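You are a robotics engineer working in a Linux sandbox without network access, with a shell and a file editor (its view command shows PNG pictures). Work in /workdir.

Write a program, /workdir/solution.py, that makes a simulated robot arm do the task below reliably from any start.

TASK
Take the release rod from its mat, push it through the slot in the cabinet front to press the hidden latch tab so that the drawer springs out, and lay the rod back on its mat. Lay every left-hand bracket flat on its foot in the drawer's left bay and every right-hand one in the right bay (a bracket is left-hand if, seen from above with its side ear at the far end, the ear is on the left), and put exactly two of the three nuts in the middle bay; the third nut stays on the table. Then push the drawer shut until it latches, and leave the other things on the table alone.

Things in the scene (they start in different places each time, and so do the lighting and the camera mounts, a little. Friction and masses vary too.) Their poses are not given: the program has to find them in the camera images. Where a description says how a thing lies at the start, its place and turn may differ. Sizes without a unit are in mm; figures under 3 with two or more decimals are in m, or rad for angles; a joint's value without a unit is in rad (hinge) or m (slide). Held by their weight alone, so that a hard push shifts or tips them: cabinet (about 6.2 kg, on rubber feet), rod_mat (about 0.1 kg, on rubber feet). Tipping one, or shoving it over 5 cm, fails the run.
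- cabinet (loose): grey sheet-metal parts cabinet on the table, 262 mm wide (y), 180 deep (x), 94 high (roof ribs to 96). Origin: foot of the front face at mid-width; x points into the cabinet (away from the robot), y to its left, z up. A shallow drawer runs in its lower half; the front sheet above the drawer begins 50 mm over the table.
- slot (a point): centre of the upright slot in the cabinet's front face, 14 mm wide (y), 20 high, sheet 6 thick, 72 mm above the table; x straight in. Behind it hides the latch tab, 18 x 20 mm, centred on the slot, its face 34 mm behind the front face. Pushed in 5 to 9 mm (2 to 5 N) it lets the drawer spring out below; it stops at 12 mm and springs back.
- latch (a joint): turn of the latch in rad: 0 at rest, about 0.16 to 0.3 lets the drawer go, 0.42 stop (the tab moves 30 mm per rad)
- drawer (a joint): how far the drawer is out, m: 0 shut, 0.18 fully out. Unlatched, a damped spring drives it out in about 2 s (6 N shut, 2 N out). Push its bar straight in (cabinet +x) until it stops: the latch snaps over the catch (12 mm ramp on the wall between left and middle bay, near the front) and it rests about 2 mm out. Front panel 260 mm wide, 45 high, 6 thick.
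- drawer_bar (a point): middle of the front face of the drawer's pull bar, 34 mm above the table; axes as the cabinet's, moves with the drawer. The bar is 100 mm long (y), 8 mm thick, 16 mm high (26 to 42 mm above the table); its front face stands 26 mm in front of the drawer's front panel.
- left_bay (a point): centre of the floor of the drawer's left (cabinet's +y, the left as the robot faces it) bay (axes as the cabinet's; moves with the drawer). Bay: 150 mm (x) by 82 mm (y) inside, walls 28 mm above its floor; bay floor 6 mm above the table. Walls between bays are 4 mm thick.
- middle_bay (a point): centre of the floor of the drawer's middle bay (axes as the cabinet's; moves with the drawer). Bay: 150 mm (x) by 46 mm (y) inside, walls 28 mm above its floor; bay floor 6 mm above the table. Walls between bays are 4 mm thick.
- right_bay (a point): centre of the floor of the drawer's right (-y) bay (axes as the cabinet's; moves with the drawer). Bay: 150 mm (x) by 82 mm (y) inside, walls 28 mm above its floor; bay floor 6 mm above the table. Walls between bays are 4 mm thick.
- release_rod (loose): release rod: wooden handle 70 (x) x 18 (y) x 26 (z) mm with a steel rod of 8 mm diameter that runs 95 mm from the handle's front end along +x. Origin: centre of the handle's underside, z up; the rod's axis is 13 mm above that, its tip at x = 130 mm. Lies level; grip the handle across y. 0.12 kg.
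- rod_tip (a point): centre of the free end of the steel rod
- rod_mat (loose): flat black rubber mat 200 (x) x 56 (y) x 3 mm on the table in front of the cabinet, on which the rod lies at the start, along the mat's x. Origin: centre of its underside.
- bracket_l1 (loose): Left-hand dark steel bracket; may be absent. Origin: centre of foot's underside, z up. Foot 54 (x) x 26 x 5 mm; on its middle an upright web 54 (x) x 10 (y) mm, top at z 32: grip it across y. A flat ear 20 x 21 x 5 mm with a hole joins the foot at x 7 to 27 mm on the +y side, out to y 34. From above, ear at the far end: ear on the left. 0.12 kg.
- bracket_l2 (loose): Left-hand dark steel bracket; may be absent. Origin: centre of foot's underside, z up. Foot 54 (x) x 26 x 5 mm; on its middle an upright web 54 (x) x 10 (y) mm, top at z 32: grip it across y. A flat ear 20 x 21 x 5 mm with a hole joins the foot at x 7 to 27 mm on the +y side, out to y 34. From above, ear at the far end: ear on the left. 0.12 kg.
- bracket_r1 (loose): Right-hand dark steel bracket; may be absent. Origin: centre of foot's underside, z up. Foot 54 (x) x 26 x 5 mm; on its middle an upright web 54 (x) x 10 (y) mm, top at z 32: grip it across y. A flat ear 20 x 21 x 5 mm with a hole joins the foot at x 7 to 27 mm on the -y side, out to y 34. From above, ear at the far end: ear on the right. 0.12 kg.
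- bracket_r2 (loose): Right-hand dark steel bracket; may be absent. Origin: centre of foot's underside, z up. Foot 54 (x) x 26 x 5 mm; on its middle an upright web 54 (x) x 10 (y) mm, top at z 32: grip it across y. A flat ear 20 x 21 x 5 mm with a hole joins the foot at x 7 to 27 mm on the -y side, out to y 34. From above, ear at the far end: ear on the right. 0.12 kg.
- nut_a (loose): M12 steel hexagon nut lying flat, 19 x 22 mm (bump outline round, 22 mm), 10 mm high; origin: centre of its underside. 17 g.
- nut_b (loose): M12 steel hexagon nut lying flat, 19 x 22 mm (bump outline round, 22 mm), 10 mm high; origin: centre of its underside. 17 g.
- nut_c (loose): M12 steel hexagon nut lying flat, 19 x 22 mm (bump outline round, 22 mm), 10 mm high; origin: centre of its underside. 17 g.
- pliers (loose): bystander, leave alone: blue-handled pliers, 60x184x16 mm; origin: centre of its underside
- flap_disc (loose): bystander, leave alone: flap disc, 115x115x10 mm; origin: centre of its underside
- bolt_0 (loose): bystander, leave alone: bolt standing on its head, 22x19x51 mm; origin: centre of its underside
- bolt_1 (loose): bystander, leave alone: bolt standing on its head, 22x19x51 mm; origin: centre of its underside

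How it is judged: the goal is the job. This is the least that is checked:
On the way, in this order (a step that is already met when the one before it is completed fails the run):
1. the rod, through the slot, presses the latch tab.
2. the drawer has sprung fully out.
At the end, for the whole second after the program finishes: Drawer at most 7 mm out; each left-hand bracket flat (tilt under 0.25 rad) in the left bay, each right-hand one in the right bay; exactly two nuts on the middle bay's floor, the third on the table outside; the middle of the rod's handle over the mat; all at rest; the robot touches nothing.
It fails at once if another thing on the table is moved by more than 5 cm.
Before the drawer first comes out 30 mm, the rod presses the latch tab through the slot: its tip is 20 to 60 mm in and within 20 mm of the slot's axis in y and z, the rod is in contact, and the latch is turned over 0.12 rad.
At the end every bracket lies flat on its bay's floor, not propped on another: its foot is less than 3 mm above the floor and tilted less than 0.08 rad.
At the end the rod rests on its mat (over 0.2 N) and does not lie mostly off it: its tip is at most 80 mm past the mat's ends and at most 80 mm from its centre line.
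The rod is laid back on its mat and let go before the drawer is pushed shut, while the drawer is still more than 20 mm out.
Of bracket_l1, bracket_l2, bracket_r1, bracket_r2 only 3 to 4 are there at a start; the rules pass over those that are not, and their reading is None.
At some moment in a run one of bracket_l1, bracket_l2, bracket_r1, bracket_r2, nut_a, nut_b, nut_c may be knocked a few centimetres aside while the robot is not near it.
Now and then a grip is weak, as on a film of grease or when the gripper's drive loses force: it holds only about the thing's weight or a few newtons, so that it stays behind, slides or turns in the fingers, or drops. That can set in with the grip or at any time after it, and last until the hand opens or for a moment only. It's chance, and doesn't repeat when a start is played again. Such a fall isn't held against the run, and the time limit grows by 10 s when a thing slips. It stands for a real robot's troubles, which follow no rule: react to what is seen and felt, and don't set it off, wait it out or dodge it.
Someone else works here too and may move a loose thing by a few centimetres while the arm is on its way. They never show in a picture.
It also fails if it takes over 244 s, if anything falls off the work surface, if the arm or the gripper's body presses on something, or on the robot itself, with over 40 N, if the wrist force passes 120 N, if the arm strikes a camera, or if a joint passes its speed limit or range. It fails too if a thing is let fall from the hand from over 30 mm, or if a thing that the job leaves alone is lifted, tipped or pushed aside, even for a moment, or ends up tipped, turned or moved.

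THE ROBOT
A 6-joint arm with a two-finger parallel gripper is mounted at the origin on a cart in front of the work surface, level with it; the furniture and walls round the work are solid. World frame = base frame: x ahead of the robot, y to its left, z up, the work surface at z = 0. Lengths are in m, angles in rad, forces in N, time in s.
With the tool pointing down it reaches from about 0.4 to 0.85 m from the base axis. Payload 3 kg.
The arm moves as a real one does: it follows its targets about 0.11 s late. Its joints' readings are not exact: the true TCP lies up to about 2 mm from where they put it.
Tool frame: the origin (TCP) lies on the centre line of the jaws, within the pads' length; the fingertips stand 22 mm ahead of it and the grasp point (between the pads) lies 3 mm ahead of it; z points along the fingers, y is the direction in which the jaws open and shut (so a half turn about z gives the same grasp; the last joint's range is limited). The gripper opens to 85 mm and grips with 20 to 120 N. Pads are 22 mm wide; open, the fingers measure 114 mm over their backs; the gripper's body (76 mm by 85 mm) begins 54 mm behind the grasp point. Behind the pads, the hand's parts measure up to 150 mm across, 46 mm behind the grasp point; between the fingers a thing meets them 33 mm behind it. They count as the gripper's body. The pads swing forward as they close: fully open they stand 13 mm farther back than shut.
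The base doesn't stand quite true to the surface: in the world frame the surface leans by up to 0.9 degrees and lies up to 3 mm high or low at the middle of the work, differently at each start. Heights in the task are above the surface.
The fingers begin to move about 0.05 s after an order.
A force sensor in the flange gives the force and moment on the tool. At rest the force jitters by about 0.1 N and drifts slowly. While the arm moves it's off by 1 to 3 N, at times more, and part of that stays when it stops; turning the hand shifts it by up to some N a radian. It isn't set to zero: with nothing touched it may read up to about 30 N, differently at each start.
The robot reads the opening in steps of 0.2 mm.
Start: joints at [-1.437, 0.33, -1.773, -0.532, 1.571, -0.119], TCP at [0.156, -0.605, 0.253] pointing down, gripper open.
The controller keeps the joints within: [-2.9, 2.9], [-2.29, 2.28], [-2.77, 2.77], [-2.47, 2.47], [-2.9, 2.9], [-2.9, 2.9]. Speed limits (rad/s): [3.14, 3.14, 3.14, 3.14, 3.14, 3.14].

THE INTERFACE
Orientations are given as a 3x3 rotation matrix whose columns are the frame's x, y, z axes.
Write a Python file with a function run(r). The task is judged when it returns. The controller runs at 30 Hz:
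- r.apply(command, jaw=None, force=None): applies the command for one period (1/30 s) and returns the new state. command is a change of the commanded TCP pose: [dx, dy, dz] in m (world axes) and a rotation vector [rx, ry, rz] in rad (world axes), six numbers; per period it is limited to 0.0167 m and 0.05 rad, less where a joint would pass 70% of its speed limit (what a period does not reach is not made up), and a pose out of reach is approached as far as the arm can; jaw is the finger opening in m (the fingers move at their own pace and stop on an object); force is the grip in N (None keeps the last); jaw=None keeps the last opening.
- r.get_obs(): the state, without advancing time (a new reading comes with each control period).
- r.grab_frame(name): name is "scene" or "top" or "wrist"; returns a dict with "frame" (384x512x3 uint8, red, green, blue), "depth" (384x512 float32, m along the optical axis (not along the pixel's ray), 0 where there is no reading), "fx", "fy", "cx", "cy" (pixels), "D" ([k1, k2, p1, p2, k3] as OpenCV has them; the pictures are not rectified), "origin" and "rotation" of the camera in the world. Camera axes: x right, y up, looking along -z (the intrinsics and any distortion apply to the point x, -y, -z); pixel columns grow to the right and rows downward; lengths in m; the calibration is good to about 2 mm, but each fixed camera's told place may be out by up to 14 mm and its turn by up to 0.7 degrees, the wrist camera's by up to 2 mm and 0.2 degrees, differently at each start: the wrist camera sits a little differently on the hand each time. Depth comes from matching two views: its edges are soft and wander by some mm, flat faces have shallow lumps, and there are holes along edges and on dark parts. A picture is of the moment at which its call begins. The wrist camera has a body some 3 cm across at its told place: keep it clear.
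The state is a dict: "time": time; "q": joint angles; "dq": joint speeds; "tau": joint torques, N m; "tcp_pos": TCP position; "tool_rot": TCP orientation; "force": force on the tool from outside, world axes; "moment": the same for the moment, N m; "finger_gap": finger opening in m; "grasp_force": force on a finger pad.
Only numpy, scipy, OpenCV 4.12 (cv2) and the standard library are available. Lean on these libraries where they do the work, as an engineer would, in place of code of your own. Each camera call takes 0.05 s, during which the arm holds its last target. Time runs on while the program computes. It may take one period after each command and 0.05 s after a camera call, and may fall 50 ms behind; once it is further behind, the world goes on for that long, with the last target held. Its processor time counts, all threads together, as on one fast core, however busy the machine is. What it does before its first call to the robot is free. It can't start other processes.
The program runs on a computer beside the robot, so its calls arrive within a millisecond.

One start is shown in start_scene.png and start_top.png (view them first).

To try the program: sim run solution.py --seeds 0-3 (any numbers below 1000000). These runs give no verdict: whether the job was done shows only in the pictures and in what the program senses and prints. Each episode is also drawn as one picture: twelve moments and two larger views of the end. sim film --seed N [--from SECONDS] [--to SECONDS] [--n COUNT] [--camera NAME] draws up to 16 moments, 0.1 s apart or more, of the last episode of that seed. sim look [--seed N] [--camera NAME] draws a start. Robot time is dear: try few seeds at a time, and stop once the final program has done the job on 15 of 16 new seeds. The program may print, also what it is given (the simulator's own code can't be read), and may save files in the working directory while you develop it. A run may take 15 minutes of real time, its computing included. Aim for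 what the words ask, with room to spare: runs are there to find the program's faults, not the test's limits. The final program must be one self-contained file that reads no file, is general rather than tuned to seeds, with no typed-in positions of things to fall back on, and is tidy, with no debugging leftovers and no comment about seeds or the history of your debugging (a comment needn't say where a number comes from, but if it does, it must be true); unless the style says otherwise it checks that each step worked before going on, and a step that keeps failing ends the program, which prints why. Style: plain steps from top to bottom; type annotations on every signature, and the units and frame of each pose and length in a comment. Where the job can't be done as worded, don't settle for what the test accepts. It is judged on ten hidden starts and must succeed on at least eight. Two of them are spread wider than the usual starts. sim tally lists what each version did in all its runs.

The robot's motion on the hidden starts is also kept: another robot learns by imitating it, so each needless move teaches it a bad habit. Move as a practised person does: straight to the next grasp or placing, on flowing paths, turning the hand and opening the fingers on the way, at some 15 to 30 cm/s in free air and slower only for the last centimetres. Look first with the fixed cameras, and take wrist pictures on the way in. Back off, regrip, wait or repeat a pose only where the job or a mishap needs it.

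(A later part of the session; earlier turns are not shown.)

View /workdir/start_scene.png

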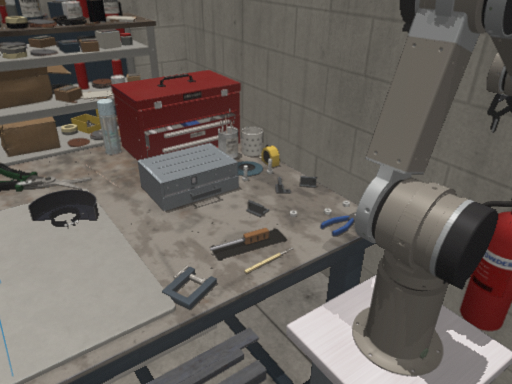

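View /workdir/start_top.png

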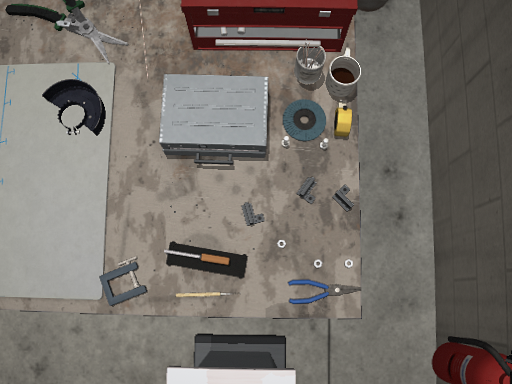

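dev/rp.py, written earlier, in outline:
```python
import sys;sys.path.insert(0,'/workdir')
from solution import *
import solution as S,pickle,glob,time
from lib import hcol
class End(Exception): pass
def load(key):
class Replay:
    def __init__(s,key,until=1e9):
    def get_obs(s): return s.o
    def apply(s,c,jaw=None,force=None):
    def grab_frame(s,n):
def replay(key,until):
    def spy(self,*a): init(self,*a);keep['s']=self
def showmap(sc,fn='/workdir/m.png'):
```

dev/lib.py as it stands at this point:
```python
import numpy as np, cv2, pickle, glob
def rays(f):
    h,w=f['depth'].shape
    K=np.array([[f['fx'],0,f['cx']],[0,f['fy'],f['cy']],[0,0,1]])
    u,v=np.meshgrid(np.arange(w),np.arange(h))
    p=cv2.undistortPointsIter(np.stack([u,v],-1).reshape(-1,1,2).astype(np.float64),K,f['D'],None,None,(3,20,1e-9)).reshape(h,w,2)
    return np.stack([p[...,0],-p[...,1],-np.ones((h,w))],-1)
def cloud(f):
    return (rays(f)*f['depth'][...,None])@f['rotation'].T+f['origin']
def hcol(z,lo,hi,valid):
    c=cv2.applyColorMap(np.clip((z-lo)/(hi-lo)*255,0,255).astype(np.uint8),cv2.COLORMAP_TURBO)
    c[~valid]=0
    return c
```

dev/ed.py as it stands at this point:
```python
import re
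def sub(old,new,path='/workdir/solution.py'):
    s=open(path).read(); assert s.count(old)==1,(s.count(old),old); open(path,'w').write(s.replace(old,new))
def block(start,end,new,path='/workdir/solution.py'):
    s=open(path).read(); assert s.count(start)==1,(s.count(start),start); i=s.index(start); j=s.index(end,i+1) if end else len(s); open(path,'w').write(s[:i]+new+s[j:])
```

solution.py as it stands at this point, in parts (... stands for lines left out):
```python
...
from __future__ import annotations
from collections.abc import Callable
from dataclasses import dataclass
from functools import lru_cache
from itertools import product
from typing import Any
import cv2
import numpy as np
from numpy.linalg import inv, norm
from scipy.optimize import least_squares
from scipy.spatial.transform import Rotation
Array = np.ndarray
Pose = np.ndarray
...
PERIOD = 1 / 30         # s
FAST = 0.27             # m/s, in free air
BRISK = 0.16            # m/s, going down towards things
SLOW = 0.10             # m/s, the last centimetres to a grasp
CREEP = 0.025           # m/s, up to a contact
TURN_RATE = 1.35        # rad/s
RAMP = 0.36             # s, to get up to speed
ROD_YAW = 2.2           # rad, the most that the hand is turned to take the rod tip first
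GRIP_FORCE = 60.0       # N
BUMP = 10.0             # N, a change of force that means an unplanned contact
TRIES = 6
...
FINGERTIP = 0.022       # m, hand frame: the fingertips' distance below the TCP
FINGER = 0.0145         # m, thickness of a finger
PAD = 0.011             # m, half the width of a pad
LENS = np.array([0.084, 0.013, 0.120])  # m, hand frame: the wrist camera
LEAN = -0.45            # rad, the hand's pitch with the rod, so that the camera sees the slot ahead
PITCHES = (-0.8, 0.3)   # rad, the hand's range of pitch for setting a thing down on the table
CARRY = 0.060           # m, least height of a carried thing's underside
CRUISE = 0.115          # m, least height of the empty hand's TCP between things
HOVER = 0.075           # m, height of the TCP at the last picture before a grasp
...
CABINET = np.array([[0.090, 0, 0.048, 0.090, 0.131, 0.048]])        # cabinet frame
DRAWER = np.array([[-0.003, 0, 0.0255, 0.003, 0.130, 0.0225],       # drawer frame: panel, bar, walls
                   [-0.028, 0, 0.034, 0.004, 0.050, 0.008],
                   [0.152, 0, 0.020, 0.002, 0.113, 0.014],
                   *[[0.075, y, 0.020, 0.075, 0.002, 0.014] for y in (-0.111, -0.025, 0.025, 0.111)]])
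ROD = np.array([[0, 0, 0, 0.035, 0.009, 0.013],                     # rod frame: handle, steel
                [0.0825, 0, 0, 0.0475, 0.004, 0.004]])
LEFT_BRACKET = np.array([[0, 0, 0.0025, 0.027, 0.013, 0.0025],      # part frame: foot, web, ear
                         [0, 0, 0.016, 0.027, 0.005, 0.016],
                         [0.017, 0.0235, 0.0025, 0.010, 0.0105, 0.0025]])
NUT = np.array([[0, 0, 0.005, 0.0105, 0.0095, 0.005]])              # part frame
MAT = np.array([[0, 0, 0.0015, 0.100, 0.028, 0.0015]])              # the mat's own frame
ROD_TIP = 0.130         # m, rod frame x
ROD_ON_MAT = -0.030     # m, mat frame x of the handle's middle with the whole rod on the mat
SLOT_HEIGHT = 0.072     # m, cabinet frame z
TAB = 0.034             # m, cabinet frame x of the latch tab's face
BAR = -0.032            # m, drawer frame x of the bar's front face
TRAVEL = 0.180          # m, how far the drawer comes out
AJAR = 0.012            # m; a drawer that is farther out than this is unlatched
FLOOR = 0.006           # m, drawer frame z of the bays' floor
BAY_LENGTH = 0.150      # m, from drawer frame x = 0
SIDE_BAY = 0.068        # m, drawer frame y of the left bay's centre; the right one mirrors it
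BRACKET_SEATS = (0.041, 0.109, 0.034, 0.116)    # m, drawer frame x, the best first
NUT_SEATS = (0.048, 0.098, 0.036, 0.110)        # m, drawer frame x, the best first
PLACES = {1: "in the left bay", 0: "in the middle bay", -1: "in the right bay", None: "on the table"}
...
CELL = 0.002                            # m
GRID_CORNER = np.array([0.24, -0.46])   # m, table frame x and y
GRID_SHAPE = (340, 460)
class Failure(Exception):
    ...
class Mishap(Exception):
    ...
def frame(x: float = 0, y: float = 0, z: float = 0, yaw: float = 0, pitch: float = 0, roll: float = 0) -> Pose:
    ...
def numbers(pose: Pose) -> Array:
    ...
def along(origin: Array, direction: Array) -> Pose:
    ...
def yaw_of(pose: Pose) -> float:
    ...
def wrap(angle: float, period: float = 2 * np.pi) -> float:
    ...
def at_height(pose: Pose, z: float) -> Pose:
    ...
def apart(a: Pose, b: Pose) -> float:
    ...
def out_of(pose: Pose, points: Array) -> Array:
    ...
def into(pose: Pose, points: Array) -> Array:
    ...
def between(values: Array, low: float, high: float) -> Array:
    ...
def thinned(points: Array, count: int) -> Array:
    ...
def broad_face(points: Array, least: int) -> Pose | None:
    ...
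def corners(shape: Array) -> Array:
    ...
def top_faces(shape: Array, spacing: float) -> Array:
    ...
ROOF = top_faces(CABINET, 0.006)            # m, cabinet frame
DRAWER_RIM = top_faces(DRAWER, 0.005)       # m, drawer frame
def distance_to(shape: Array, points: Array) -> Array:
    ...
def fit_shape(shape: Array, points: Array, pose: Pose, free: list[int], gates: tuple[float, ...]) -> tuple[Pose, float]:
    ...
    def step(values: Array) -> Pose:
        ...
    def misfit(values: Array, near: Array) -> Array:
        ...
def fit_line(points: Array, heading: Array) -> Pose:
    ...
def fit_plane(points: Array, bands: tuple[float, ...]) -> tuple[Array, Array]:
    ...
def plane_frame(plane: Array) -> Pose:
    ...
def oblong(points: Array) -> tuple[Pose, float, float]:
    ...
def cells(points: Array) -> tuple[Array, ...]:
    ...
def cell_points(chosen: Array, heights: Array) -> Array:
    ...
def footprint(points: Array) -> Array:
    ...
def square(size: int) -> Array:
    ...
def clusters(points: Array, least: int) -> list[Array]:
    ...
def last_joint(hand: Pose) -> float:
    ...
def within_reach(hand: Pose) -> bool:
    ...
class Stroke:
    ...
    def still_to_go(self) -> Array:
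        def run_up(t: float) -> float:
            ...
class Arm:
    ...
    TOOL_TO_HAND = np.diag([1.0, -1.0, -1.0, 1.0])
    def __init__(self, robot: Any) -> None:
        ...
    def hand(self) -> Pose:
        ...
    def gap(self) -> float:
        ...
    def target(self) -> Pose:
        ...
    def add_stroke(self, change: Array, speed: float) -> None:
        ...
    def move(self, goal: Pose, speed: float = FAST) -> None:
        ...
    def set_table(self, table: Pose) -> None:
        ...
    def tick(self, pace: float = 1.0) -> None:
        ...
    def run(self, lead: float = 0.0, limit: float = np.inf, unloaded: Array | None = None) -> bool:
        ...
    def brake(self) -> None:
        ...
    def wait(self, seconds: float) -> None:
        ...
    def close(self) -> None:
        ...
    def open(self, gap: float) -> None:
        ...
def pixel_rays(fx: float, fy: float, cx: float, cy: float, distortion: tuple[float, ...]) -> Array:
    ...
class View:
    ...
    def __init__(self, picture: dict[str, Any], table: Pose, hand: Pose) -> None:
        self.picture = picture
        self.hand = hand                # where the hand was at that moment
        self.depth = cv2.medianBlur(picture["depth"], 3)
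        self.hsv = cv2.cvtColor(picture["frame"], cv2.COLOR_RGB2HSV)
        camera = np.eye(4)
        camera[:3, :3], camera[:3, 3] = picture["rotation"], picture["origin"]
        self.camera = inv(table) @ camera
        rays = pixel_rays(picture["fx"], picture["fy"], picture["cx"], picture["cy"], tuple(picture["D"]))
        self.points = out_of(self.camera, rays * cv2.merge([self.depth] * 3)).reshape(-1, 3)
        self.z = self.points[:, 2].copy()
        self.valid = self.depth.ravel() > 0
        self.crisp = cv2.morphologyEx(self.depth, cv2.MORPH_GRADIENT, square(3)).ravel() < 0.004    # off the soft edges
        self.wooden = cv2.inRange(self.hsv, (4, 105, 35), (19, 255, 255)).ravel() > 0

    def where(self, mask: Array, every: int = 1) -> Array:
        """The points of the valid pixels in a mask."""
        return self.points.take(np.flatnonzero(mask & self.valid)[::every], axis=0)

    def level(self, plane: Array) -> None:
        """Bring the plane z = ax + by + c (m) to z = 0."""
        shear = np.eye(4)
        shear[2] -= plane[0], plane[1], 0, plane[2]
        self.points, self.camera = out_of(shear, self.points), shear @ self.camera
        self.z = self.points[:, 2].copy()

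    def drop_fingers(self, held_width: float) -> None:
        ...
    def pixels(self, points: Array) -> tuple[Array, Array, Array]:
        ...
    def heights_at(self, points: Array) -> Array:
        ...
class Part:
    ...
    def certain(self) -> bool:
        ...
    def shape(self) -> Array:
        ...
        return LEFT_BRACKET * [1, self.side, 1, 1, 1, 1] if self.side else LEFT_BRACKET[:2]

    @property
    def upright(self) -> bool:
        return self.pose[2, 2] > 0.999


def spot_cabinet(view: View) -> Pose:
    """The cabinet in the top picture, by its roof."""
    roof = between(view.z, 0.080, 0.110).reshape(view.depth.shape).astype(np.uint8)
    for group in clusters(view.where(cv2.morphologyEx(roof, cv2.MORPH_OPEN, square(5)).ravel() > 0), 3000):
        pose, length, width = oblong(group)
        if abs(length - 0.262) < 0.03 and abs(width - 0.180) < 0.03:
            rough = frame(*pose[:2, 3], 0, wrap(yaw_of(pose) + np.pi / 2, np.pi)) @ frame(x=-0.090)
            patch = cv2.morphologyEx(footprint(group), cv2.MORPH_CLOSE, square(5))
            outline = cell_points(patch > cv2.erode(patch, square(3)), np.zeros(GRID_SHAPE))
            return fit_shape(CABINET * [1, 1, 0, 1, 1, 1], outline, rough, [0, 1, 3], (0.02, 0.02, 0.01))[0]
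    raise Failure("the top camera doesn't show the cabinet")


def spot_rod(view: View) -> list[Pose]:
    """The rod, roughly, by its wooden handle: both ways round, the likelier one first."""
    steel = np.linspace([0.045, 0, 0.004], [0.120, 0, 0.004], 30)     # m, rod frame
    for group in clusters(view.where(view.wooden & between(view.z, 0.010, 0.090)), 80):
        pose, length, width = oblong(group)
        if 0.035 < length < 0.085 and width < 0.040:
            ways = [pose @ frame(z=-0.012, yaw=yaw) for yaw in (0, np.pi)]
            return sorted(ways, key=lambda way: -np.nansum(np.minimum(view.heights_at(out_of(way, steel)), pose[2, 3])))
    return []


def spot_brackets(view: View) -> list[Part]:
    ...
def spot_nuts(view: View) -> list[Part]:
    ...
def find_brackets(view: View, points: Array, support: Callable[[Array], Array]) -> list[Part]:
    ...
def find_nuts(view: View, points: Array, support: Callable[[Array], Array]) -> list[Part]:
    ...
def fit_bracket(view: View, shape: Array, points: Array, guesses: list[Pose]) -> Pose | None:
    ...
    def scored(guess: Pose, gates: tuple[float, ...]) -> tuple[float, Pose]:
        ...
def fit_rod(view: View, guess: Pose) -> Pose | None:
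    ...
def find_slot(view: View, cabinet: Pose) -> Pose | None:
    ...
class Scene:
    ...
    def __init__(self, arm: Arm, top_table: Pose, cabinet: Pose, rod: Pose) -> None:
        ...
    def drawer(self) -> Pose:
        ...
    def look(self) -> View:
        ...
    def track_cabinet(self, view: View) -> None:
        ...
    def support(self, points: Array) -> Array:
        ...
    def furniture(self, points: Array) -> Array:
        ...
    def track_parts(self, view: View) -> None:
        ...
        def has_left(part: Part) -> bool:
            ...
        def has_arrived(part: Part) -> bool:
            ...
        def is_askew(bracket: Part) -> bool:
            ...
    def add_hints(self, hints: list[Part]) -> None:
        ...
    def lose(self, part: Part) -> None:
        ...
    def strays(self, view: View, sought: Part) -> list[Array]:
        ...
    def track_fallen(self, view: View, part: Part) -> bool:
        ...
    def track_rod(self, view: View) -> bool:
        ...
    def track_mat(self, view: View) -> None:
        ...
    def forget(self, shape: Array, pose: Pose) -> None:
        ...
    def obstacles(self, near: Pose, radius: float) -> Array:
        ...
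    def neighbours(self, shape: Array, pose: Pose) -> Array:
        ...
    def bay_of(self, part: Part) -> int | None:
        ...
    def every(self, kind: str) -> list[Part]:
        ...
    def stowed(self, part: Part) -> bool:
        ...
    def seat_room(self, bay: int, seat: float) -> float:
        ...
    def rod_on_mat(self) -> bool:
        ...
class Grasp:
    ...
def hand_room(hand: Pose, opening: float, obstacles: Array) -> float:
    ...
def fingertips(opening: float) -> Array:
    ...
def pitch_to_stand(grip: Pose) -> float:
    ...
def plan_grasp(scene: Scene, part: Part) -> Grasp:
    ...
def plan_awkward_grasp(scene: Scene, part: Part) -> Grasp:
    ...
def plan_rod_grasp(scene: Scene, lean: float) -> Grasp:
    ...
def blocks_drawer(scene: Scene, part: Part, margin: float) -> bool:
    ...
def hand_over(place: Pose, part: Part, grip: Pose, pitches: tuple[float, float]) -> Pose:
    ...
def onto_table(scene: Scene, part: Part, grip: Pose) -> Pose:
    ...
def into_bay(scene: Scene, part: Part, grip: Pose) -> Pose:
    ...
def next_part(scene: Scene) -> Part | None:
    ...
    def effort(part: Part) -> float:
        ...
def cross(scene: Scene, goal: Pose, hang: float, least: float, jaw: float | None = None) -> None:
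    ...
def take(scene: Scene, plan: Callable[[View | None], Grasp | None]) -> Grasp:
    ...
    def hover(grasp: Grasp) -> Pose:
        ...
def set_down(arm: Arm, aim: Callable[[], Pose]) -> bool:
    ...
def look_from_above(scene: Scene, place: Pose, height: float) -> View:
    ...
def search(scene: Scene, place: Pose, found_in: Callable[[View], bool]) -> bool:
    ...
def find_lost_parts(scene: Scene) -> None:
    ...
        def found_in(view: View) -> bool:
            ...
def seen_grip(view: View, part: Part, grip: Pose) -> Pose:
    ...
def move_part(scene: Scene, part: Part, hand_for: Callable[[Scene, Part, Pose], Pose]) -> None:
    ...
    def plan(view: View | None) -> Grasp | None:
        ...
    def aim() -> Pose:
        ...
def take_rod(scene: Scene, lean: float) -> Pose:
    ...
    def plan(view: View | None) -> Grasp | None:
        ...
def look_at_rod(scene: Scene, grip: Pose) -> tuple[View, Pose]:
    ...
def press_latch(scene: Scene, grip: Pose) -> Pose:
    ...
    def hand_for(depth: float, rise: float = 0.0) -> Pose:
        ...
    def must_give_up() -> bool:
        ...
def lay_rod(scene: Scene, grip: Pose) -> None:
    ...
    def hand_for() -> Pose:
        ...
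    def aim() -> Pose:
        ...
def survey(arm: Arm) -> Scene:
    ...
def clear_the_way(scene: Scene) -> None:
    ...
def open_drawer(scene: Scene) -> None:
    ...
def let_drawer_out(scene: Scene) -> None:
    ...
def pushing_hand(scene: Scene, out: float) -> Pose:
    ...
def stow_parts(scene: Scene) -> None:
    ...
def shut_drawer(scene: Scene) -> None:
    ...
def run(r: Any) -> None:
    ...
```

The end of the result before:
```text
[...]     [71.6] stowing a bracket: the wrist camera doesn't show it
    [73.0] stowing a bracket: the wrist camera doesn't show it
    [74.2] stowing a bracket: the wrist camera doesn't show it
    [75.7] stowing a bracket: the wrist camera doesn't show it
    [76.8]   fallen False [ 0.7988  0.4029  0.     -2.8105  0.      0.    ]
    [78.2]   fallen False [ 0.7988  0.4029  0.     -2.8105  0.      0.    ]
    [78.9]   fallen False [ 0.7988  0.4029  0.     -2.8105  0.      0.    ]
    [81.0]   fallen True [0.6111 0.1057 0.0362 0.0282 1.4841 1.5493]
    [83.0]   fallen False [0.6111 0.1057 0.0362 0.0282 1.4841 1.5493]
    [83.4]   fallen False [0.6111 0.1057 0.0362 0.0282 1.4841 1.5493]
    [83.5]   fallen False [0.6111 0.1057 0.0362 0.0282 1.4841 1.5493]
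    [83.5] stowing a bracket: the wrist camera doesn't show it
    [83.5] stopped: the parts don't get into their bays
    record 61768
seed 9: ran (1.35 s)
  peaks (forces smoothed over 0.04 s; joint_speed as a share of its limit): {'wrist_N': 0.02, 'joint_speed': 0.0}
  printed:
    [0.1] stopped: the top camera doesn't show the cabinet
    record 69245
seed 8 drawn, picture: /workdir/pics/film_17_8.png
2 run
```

```bash
cd /workdir/dev && python3 - <<'E'
from rp import *
from lib import cloud
ims=[]
for key in('69245','61768'):
    log,fr=load(key);f=fr[0][2]
    ims.append(np.hstack([f['frame'][...,::-1],hcol(cloud(f)[...,2],-0.01,0.12,f['depth']>0)]))
    picture=f
    points = View(picture, np.eye(4), np.eye(4)).points[::23]
    in_reach = (points[:, 0] > 0.3) & (norm(points[:, :2], axis=1) < 0.9)
    tt = plane_frame(fit_plane(points[in_reach], (0.05, 0.015, 0.006))[0]);print(numbers(tt))
    view=View(picture,tt,np.eye(4))
    roof = between(view.z, 0.080, 0.110).reshape(view.depth.shape).astype(np.uint8)
    for group in clusters(view.where(cv2.morphologyEx(roof, cv2.MORPH_OPEN, square(5)).ravel() > 0), 500):
        p,l,w=oblong(group);print(len(group),numbers(p),l,w)
    print([numbers(p.pose)[:4] for p in spot_brackets(view)])
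cv2.imwrite('../m.png',cv2.resize(np.vstack(ims),None,fx=1.5,fy=1.5))
E
```

View /workdir/m.png

```text
[0.     0.     0.0051 0.     0.005  0.0087]
7302 [ 0.8759  0.0503  0.0891 -1.5625  0.      0.    ] 0.3181302185058594 0.28925018310546874
[array([ 0.5296, -0.25  ,  0.    , -1.0818]), array([ 0.5547, -0.1902,  0.    , -0.7833]), array([ 0.5752, -0.0976,  0.    ,  0.2638]), array([ 0.6571, -0.0669,  0.    , -1.5633]), array([ 0.7794,  0.3594,  0.    , -0.1818])]
[0.     0.     0.0064 0.     0.0042 0.0153]
6756 [ 0.7937  0.1165  0.0892 -1.5301  0.      0.    ] 0.2606649475097656 0.18218292236328126
1472 [ 0.9766 -0.0785  0.0916  1.5076  0.      0.    ] 0.36980380249023437 0.06791132354736328
[array([ 0.5907, -0.29  ,  0.    ,  0.1227]), array([ 0.5912, -0.2153,  0.    , -0.1381]), array([ 0.6139, -0.0878,  0.    ,  0.8013]), array([ 0.7783,  0.3479,  0.    , -0.2753])]
```

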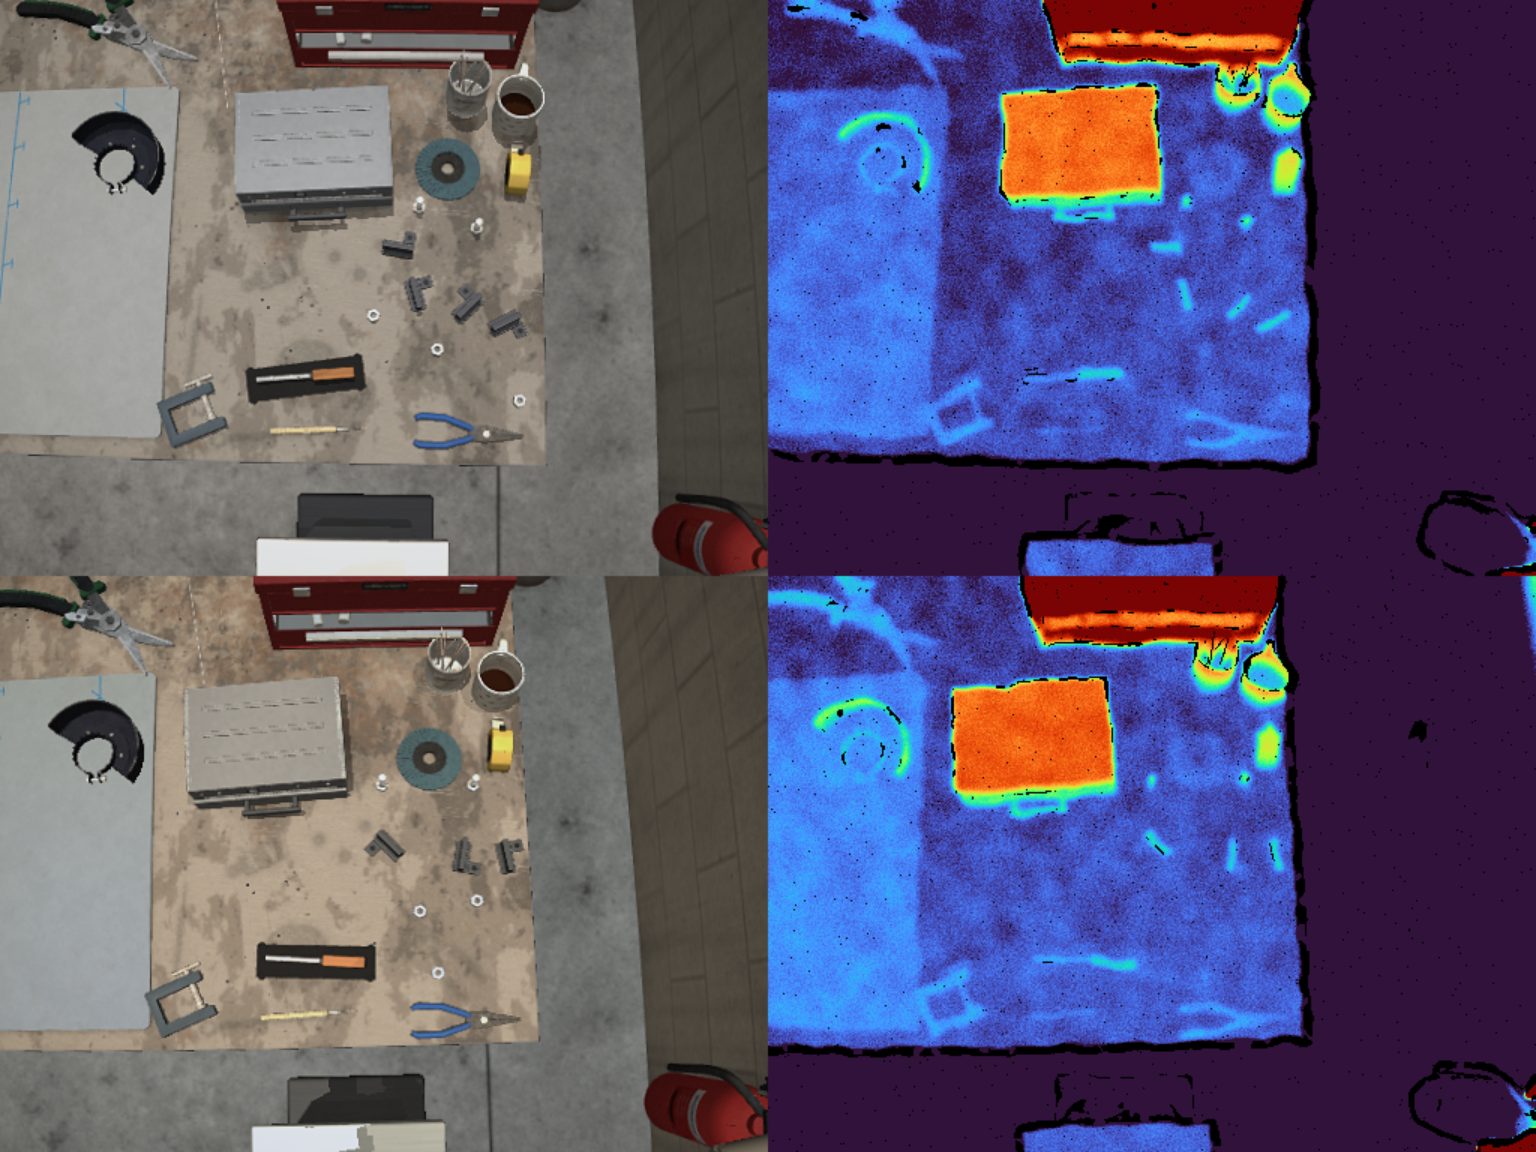

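```bash
cd /workdir/dev && python3 - <<'E'
from rp import *
log,fr=load('61768')
for k,(n,o,f) in enumerate(fr): print(k,n,round(o['time'],1),o['tcp_pos'].round(3),round(o['finger_gap'],3),end=' | ' if k%2==0 else '\n')
ks=[k for k,(n,o,f) in enumerate(fr) if 35<o['time']<43]
sheet('61768',ks[:12],cols=2)
E
```

View /workdir/m.png

```text
0 top 0.0 [ 0.156 -0.605  0.253] 0.085 | 1 wrist 1.7 [ 0.413 -0.362  0.244] 0.04
2 wrist 2.4 [ 0.536 -0.241  0.233] 0.04 | 3 wrist 3.6 [ 0.443 -0.02   0.131] 0.042
4 wrist 4.1 [0.419 0.003 0.088] 0.042 | 5 wrist 6.5 [0.427 0.028 0.112] 0.045
6 wrist 7.0 [0.427 0.014 0.117] 0.042 | 7 wrist 7.4 [0.419 0.002 0.098] 0.042
8 wrist 9.9 [0.544 0.109 0.14 ] 0.016 | 9 wrist 10.6 [0.57  0.134 0.1  ] 0.016
10 wrist 13.2 [0.589 0.146 0.085] 0.016 | 11 wrist 14.5 [0.441 0.048 0.105] 0.016
12 wrist 16.9 [ 0.484 -0.094  0.116] 0.036 | 13 wrist 17.3 [ 0.502 -0.129  0.102] 0.036
14 wrist 19.7 [0.568 0.077 0.089] 0.018 | 15 wrist 22.3 [ 0.531 -0.105  0.114] 0.036
16 wrist 22.7 [ 0.522 -0.151  0.103] 0.036 | 17 wrist 25.2 [0.615 0.083 0.088] 0.018
18 wrist 27.6 [ 0.619 -0.033  0.114] 0.03 | 19 wrist 28.0 [ 0.616 -0.076  0.102] 0.03
20 wrist 31.1 [0.585 0.123 0.115] 0.045 | 21 wrist 31.4 [0.589 0.101 0.115] 0.02
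22 wrist 31.8 [0.597 0.066 0.1  ] 0.03 | 23 wrist 33.6 [0.579 0.146 0.092] 0.009
24 wrist 36.1 [0.751 0.333 0.129] 0.03 | 25 wrist 36.2 [0.763 0.343 0.128] 0.03
26 wrist 36.3 [0.767 0.347 0.128] 0.026 | 27 wrist 37.1 [0.804 0.43  0.117] 0.02
28 wrist 37.5 [0.797 0.452 0.094] 0.02 | 29 wrist 37.6 [0.797 0.452 0.087] 0.02
30 wrist 41.0 [ 0.556 -0.205  0.129] 0.03 | 31 wrist 41.5 [ 0.541 -0.245  0.101] 0.03
32 wrist 43.8 [ 0.59  -0.213  0.119] 0.045 | 33 wrist 43.9 [ 0.594 -0.208  0.117] 0.045
34 wrist 44.3 [ 0.596 -0.205  0.099] 0.03 | 35 wrist 47.8 [0.628 0.119 0.112] 0.045
36 wrist 49.7 [0.608 0.1   0.119] 0.037 | 37 wrist 50.0 [0.605 0.098 0.111] 0.037
38 wrist 52.3 [ 0.613 -0.063  0.112] 0.017 | 39 wrist 54.9 [ 0.623 -0.052  0.116] 0.045
40 wrist 56.3 [ 0.622 -0.047  0.114] 0.03 | 41 wrist 56.6 [ 0.623 -0.047  0.099] 0.03
42 wrist 58.9 [0.644 0.155 0.096] 0.008 | 43 wrist 60.1 [0.645 0.202 0.101] 0.026
44 wrist 62.1 [ 0.596 -0.233  0.12 ] 0.03 | 45 wrist 62.5 [ 0.591 -0.277  0.099] 0.03
46 wrist 65.1 [0.583 0.019 0.091] 0.008 | 47 wrist 68.3 [0.741 0.379 0.124] 0.02
48 wrist 68.7 [0.759 0.412 0.091] 0.02 | 49 wrist 68.9 [0.76  0.413 0.079] 0.02
50 wrist 70.1 [0.806 0.413 0.118] 0.019 | 51 wrist 70.5 [0.82  0.408 0.115] 0.02
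52 wrist 70.6 [0.821 0.412 0.115] 0.02 | 53 wrist 71.3 [0.804 0.375 0.107] 0.063
54 wrist 71.5 [0.799 0.354 0.108] 0.063 | 55 wrist 71.6 [0.797 0.35  0.109] 0.063
56 wrist 72.5 [0.8   0.429 0.115] 0.02 | 57 wrist 72.9 [0.788 0.457 0.094] 0.02
58 wrist 73.0 [0.788 0.457 0.087] 0.02 | 59 wrist 73.8 [0.769 0.445 0.105] 0.02
60 wrist 73.9 [0.758 0.433 0.106] 0.02 | 61 wrist 74.1 [0.75  0.422 0.106] 0.02
62 wrist 75.5 [0.795 0.407 0.115] 0.02 | 63 wrist 75.5 [0.798 0.407 0.114] 0.02
64 wrist 75.7 [0.8   0.407 0.114] 0.02 | 65 wrist 76.5 [0.708 0.358 0.107] 0.045
66 wrist 77.3 [0.703 0.355 0.168] 0.045 | 67 wrist 78.5 [0.692 0.378 0.176] 0.045
68 wrist 79.6 [0.732 0.292 0.177] 0.045 | 69 wrist 83.0 [0.612 0.068 0.126] 0.027
70 wrist 83.4 [0.601 0.047 0.111] 0.027 | 71 wrist 83.4 [0.601 0.047 0.104] 0.027
```

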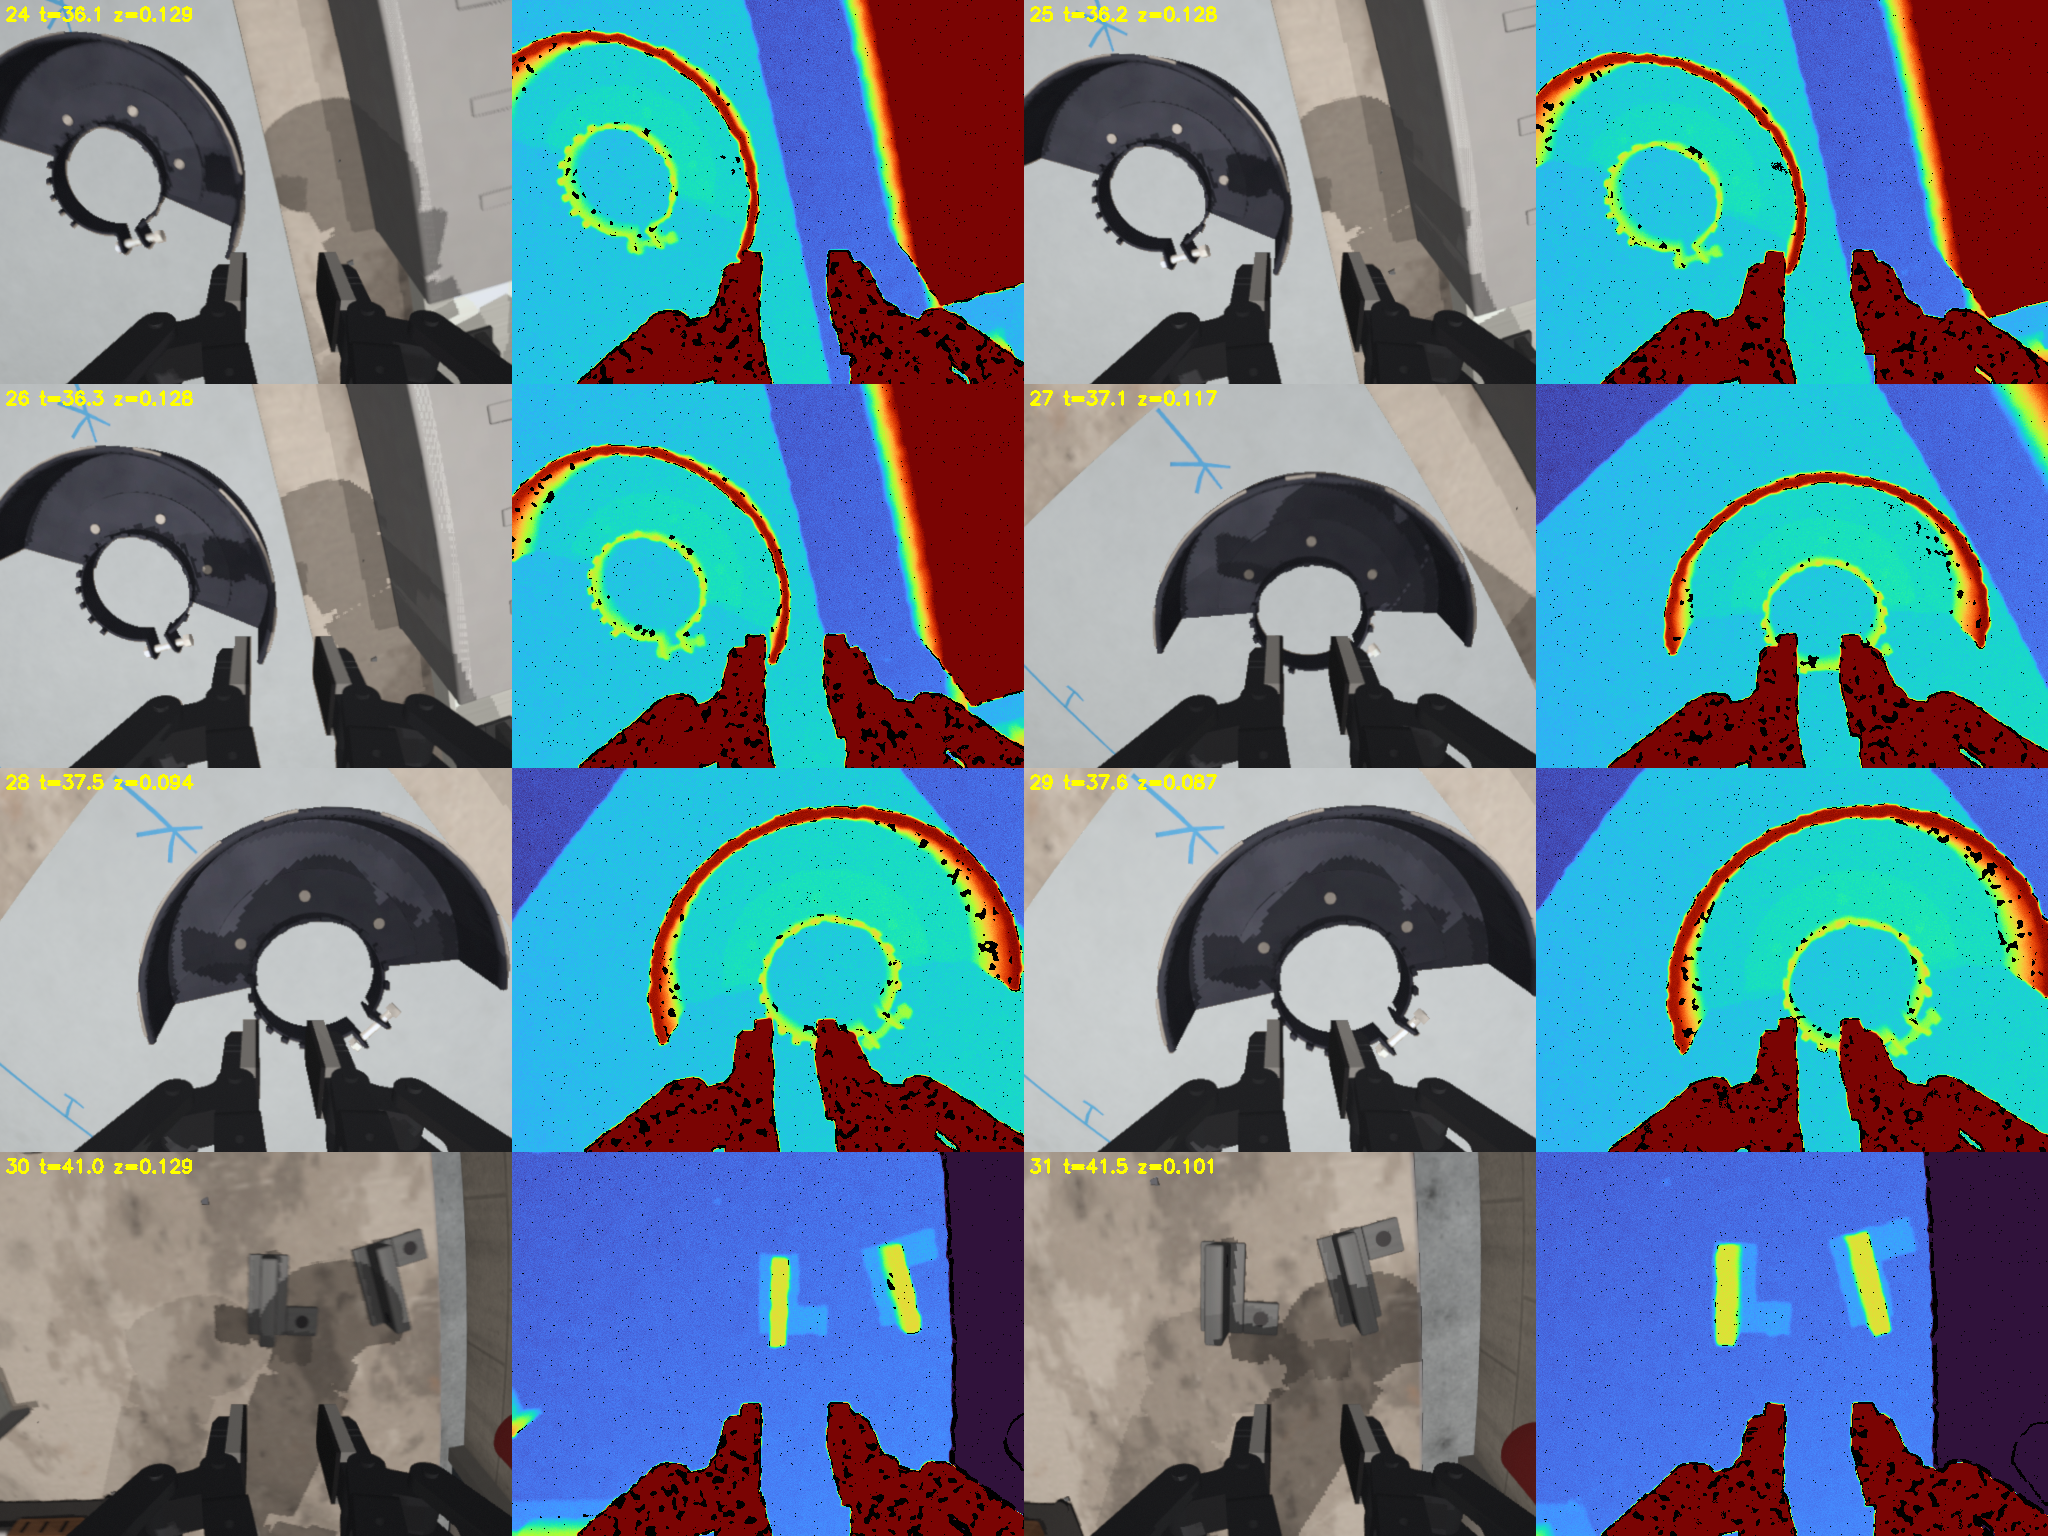

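```bash
cd /workdir/dev && cat > e11.py <<'E'
from ed import *
sub('''    def level(self, plane: Array) -> None:
''','''    def blobs(self, mask: Array, least: int, thinnest: int = 1) -> list[Array]:
        """The pixel indices of a mask's patches of `least` pixels or more, without parts under `thinnest` pixels wide."""
        image = cv2.morphologyEx((mask & self.valid).reshape(self.depth.shape).astype(np.uint8), cv2.MORPH_CLOSE, square(3))
        _, label, stats, _ = cv2.connectedComponentsWithStats(cv2.morphologyEx(image, cv2.MORPH_OPEN, square(thinnest)))
        return [np.flatnonzero((label.ravel() == k) & mask & self.valid) for k in np.flatnonzero(stats[:, 4] >= least) if k]

    def level(self, plane: Array) -> None:
''')
sub('''        self.wooden = cv2''','''        self.grey = self.hsv[..., 1].ravel() < 90
        self.wooden = cv2''')
block('def spot_cabinet','def spot_rod','''def spot_cabinet(view: View) -> Pose:
    """The cabinet in the top picture: the grey patch at its roof's height that is nearest to the roof in size."""
    patches = [view.points[blob] for blob in view.blobs(view.grey & between(view.z, 0.078, 0.112), 3000, 15)]
    misfits = [norm(np.subtract(oblong(patch)[1:], (0.262, 0.180))) for patch in patches]       # m
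    if min(misfits, default=1.0) > 0.06:
        raise Failure("the top camera doesn't show the cabinet")
    roof = patches[np.argmin(misfits)]
    pose = oblong(roof)[0]
    rough = frame(*pose[:2, 3], 0, wrap(yaw_of(pose) + np.pi / 2, np.pi)) @ frame(x=-0.090)
    plan = cv2.morphologyEx(footprint(roof), cv2.MORPH_CLOSE, square(5))
    outline = cell_points(plan > cv2.erode(plan, square(3)), np.zeros(GRID_SHAPE))
    return fit_shape(CABINET * [1, 1, 0, 1, 1, 1], outline, rough, [0, 1, 3], (0.02, 0.02, 0.01))[0]


''')
E
python3 e11.py; ls ../data; cat > t10.py <<'E'
from rp import *
def tops():
    for fn in sorted(glob.glob('../data/r_*.pkl')):
        key=fn[10:-4];log,fr=load(key)
        for i,(n,o,f) in enumerate(fr):
            if n=='top': yield key+('' if i==0 else 'e'),f
def topview(picture):
    points = View(picture, np.eye(4), np.eye(4)).points[::23]
    in_reach = (points[:, 0] > 0.3) & (norm(points[:, :2], axis=1) < 0.9)
    tt = plane_frame(fit_plane(points[in_reach], (0.05, 0.015, 0.006))[0])
    return View(picture,tt,np.eye(4))
if __name__=='__main__':
  for key,f in tops():
    v=topview(f)
    if not key.endswith('e'):
        ps=[v.points[b] for b in v.blobs(v.grey & between(v.z, 0.078, 0.112), 3000, 15)]
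        b=v.blobs(between(v.z, 0.078, 0.112), 3000, 15)
        print(key,[np.round(oblong(p)[1:],3) for p in ps],numbers(spot_cabinet(v))[[0,1,3]],'sat',[np.percentile(v.hsv.reshape(-1,3)[x,1],[50,99]) for x in b])
    else: print(key)
    x,y,_=v.points.T
    for b in v.blobs(between(x*x+y*y,.36**2,.88**2)&between(v.z,0.013,0.2),20):
        g=v.points[b];p,l,w=oblong(g)
        if 0.03<l<0.08 and g[:,2].max()<0.048:
            ring=v.heights_at(at_height(p,0)[:3,3]+0.042*np.array([[np.cos(a),np.sin(a),0] for a in np.arange(32)*np.pi/16]))
            print('    ',p[:2,3].round(3),len(g),'l %.3f w %.3f top %.3f'%(l,w,g[:,2].max()),np.median(v.hsv.reshape(-1,3)[b],axis=0),np.nanpercentile(ring,[50,75]))
E
python3 t10.py
```

```text
p1.pkl
r_06258s.pkl
r_52593.pkl
r_61768.pkl
r_63844.pkl
r_64015.pkl
r_69245.pkl
r_90707.pkl
r_92210s.pkl
r_94103s.pkl
r_99519.pkl
s_34234.pkl
s_39279.pkl
s_81096.pkl
06258s [array([0.256, 0.178])] [ 0.7151  0.0968 -0.0416] sat [array([12., 14.])]
     [0.772 0.352] 159 l 0.078 w 0.034 top 0.045 [115.  39.  39.] [0.0059 0.0079]
     [ 0.673 -0.171] 166 l 0.058 w 0.024 top 0.030 [10. 12. 88.] [0.0008 0.0017]
     [ 0.644 -0.268] 143 l 0.055 w 0.020 top 0.030 [12. 14. 93.] [0.0012 0.0023]
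     [ 0.53  -0.266] 138 l 0.054 w 0.020 top 0.030 [11.  12.  82.5] [0.0034 0.0042]
     [ 0.507 -0.094] 114 l 0.048 w 0.018 top 0.027 [10. 12. 90.] [-0.0012  0.0003]
     [0.411 0.07 ] 25 l 0.035 w 0.007 top 0.015 [  6.  19. 202.] [-0.0004  0.0011]
     [0.394 0.002] 236 l 0.073 w 0.025 top 0.030 [ 13. 149. 188.] [-0.0006  0.0033]
     [ 0.361 -0.186] 45 l 0.041 w 0.007 top 0.017 [108. 155. 161.] [0.0048 0.0117]
52593 [array([0.261, 0.181])] [ 0.7125  0.0851 -0.0697] sat [array([6.  , 8.05])]
     [0.769 0.357] 189 l 0.077 w 0.024 top 0.035 [113.  53.  36.] [0.0019 0.005 ]
     [ 0.636 -0.239] 192 l 0.060 w 0.024 top 0.034 [60. 11. 91.] [0.0021 0.0038]
     [ 0.63  -0.115] 129 l 0.056 w 0.015 top 0.028 [60. 10. 97.] [-0.0012  0.    ]
     [ 0.51  -0.247] 136 l 0.053 w 0.019 top 0.030 [60. 10. 98.] [0.0027 0.0039]
     [ 0.5   -0.035] 119 l 0.051 w 0.017 top 0.026 [ 54.  10. 101.] [-0.0013  0.0007]
     [0.405 0.03 ] 204 l 0.069 w 0.021 top 0.026 [ 13.  142.  199.5] [-0.0001  0.0011]
     [ 0.336 -0.184] 60 l 0.061 w 0.008 top 0.017 [109.  160.  166.5] [0.0026 0.0085]
     [ 0.322 -0.236] 52 l 0.031 w 0.019 top 0.017 [ 20.   28.5 120.5] [0.0035 0.0052]
61768 [array([0.26 , 0.185])] [0.7021 0.1129 0.0713] sat [array([24., 27.])]
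     [0.778 0.348] 179 l 0.066 w 0.024 top 0.042 [115.  39.  18.] [0.0029 0.0078]
     [ 0.614 -0.088] 128 l 0.053 w 0.018 top 0.029 [22. 17. 89.] [-0.0001  0.0016]
     [ 0.591 -0.29 ] 144 l 0.057 w 0.021 top 0.033 [21.  18.  91.5] [0.0025 0.0036]
     [ 0.591 -0.215] 104 l 0.053 w 0.014 top 0.026 [23. 18. 89.] [0.0001 0.0014]
     [ 0.414 -0.007] 185 l 0.079 w 0.018 top 0.026 [ 12. 150. 209.] [-0.0013  0.0022]
     [ 0.315 -0.221] 87 l 0.056 w 0.021 top 0.017 [ 19.  48. 116.] [0.002  0.0042]
63844 [array([0.26 , 0.185])] [0.6917 0.0532 0.0194] sat [array([2., 4.])]
     [0.773 0.343] 234 l 0.078 w 0.030 top 0.037 [116.  47.  31.] [0.0033 0.0054]
     [ 0.615 -0.044] 98 l 0.051 w 0.014 top 0.029 [120.    8.   88.5] [-0.002  -0.0006]
     [ 0.561 -0.245] 133 l 0.054 w 0.016 top 0.028 [120.   8.  89.] [0.0002 0.0012]
     [ 0.542 -0.134] 117 l 0.060 w 0.016 top 0.027 [120.   8.  93.] [0.0011 0.0023]
     [0.415 0.015] 219 l 0.075 w 0.020 top 0.028 [ 13. 138. 166.] [-0.0007  0.0013]
     [ 0.363 -0.19 ] 92 l 0.077 w 0.007 top 0.018 [109. 157. 142.] [0.0041 0.0103]
     [ 0.321 -0.185] 47 l 0.040 w 0.007 top 0.017 [109. 153. 152.] [0.0031 0.0093]
     [ 0.144 -0.712] 58 l 0.047 w 0.016 top 0.020 [15.  16.5 47. ] [-0.0269 -0.0104]
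64015 [array([0.262, 0.178])] [0.6951 0.13   0.1196] sat [array([ 9., 13.])]
     [0.763 0.375] 213 l 0.076 w 0.027 top 0.038 [113.  38.  36.] [0.0023 0.0069]
     [ 0.617 -0.096] 131 l 0.058 w 0.015 top 0.029 [45.  8. 94.] [-0.0001  0.0013]
     [ 0.515 -0.013] 97 l 0.056 w 0.014 top 0.025 [45.  8. 93.] [-0.0017 -0.0007]
     [ 0.501 -0.26 ] 131 l 0.062 w 0.017 top 0.029 [45.  8. 97.] [0.0026 0.0029]
     [0.41  0.038] 231 l 0.076 w 0.022 top 0.029 [ 12. 150. 169.] [-0.0021  0.0011]
     [ 0.334 -0.195] 168 l 0.079 w 0.036 top 0.019 [108. 138. 118.] [0.0027 0.0069]
     [ 0.339 -0.27 ] 62 l 0.042 w 0.011 top 0.016 [18. 41. 92.] [0.0035 0.0055]
69245 [array([0.254, 0.185])] [0.735  0.0775 0.0934] sat [array([3., 6.])]
     [0.779 0.359] 133 l 0.056 w 0.021 top 0.040 [114.  51.  16.] [0.0031 0.0069]
     [ 0.657 -0.067] 115 l 0.049 w 0.018 top 0.026 [120.   9.  95.] [-0.0026  0.0003]
     [ 0.575 -0.098] 108 l 0.053 w 0.015 top 0.025 [120.   8.  95.] [-0.      0.0021]
     [ 0.555 -0.19 ] 100 l 0.050 w 0.014 top 0.028 [120.   9.  81.] [0.0009 0.0029]
     [ 0.53 -0.25] 136 l 0.064 w 0.016 top 0.029 [120.    9.5  95. ] [0.0022 0.0043]
     [0.439 0.044] 202 l 0.075 w 0.020 top 0.026 [ 13. 146. 173.] [-0.0004  0.0012]
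90707 [array([0.263, 0.185])] [ 0.7098  0.0757 -0.0813] sat [array([11., 13.])]
     [0.779 0.362] 140 l 0.064 w 0.024 top 0.044 [116.   42.5  40.5] [0.0053 0.0085]
     [0.771 0.415] 25 l 0.036 w 0.009 top 0.016 [108.  47.  17.] [0.0065 0.0092]
     [ 0.672 -0.258] 149 l 0.054 w 0.020 top 0.030 [105.   9.  87.] [0.0019 0.0026]
     [ 0.617 -0.105] 153 l 0.060 w 0.019 top 0.030 [105.   9.  77.] [0.0007 0.0016]
     [ 0.599 -0.195] 99 l 0.047 w 0.015 top 0.027 [110.   8.  89.] [-0.0007  0.0004]
     [ 0.506 -0.287] 142 l 0.054 w 0.018 top 0.033 [110.   9.  80.] [0.0019 0.004 ]
     [0.417 0.034] 202 l 0.072 w 0.021 top 0.029 [ 13. 144. 186.] [0.0003 0.0017]
     [ 0.376 -0.172] 74 l 0.065 w 0.010 top 0.019 [108.  156.5 148. ] [0.0031 0.0048]
     [ 0.354 -0.266] 128 l 0.075 w 0.018 top 0.018 [18. 31. 96.] [0.0046 0.0062]
92210s [array([0.262, 0.182])] [ 0.7143  0.1192 -0.0758] sat [array([5., 9.])]
     [0.773 0.356] 173 l 0.072 w 0.025 top 0.036 [113.  55.  14.] [0.0037 0.0075]
     [ 0.62  -0.105] 116 l 0.049 w 0.017 top 0.027 [110.    9.   81.5] [-0.0006  0.0003]
     [ 0.61  -0.244] 118 l 0.055 w 0.015 top 0.028 [110.  10.  85.] [0.0009 0.002 ]
     [ 0.528 -0.278] 177 l 0.058 w 0.021 top 0.032 [110.   9.  78.] [0.0006 0.0023]
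     [0.418 0.058] 190 l 0.069 w 0.020 top 0.026 [ 12.5 144.  157. ] [-0.0016  0.002 ]
     [ 0.352 -0.281] 97 l 0.053 w 0.017 top 0.017 [17. 26. 87.] [0.0027 0.0053]
94103s [array([0.259, 0.18 ])] [0.7067 0.0648 0.0156] sat [array([10., 13.])]
     [0.771 0.355] 169 l 0.074 w 0.026 top 0.039 [120.  24.  24.] [0.0031 0.0063]
     [ 0.647 -0.161] 104 l 0.050 w 0.015 top 0.025 [143.  11.  86.] [0.0015 0.003 ]
     [ 0.596 -0.094] 117 l 0.055 w 0.015 top 0.027 [138.  12.  82.] [-0.0009  0.0004]
     [ 0.567 -0.282] 171 l 0.056 w 0.027 top 0.032 [140.  11.  85.] [0.0028 0.0045]
     [0.422 0.034] 246 l 0.078 w 0.025 top 0.030 [ 13. 133. 173.] [-0.0006  0.0016]
99519 [array([0.257, 0.183])] [ 0.7178  0.0649 -0.1052] sat [array([6., 9.])]
     [0.778 0.357] 236 l 0.070 w 0.030 top 0.041 [113.   44.   38.5] [0.0054 0.0077]
     [ 0.635 -0.276] 150 l 0.058 w 0.019 top 0.030 [60.  4. 84.] [0.0019 0.0027]
     [ 0.541 -0.082] 134 l 0.055 w 0.018 top 0.027 [60.  3. 87.] [-0.0009  0.0009]
     [ 0.444 -0.246] 175 l 0.064 w 0.020 top 0.031 [60.  3. 92.] [0.0016 0.0033]
     [0.421 0.054] 210 l 0.079 w 0.018 top 0.028 [ 12. 140. 182.] [-0.0022  0.0015]
```

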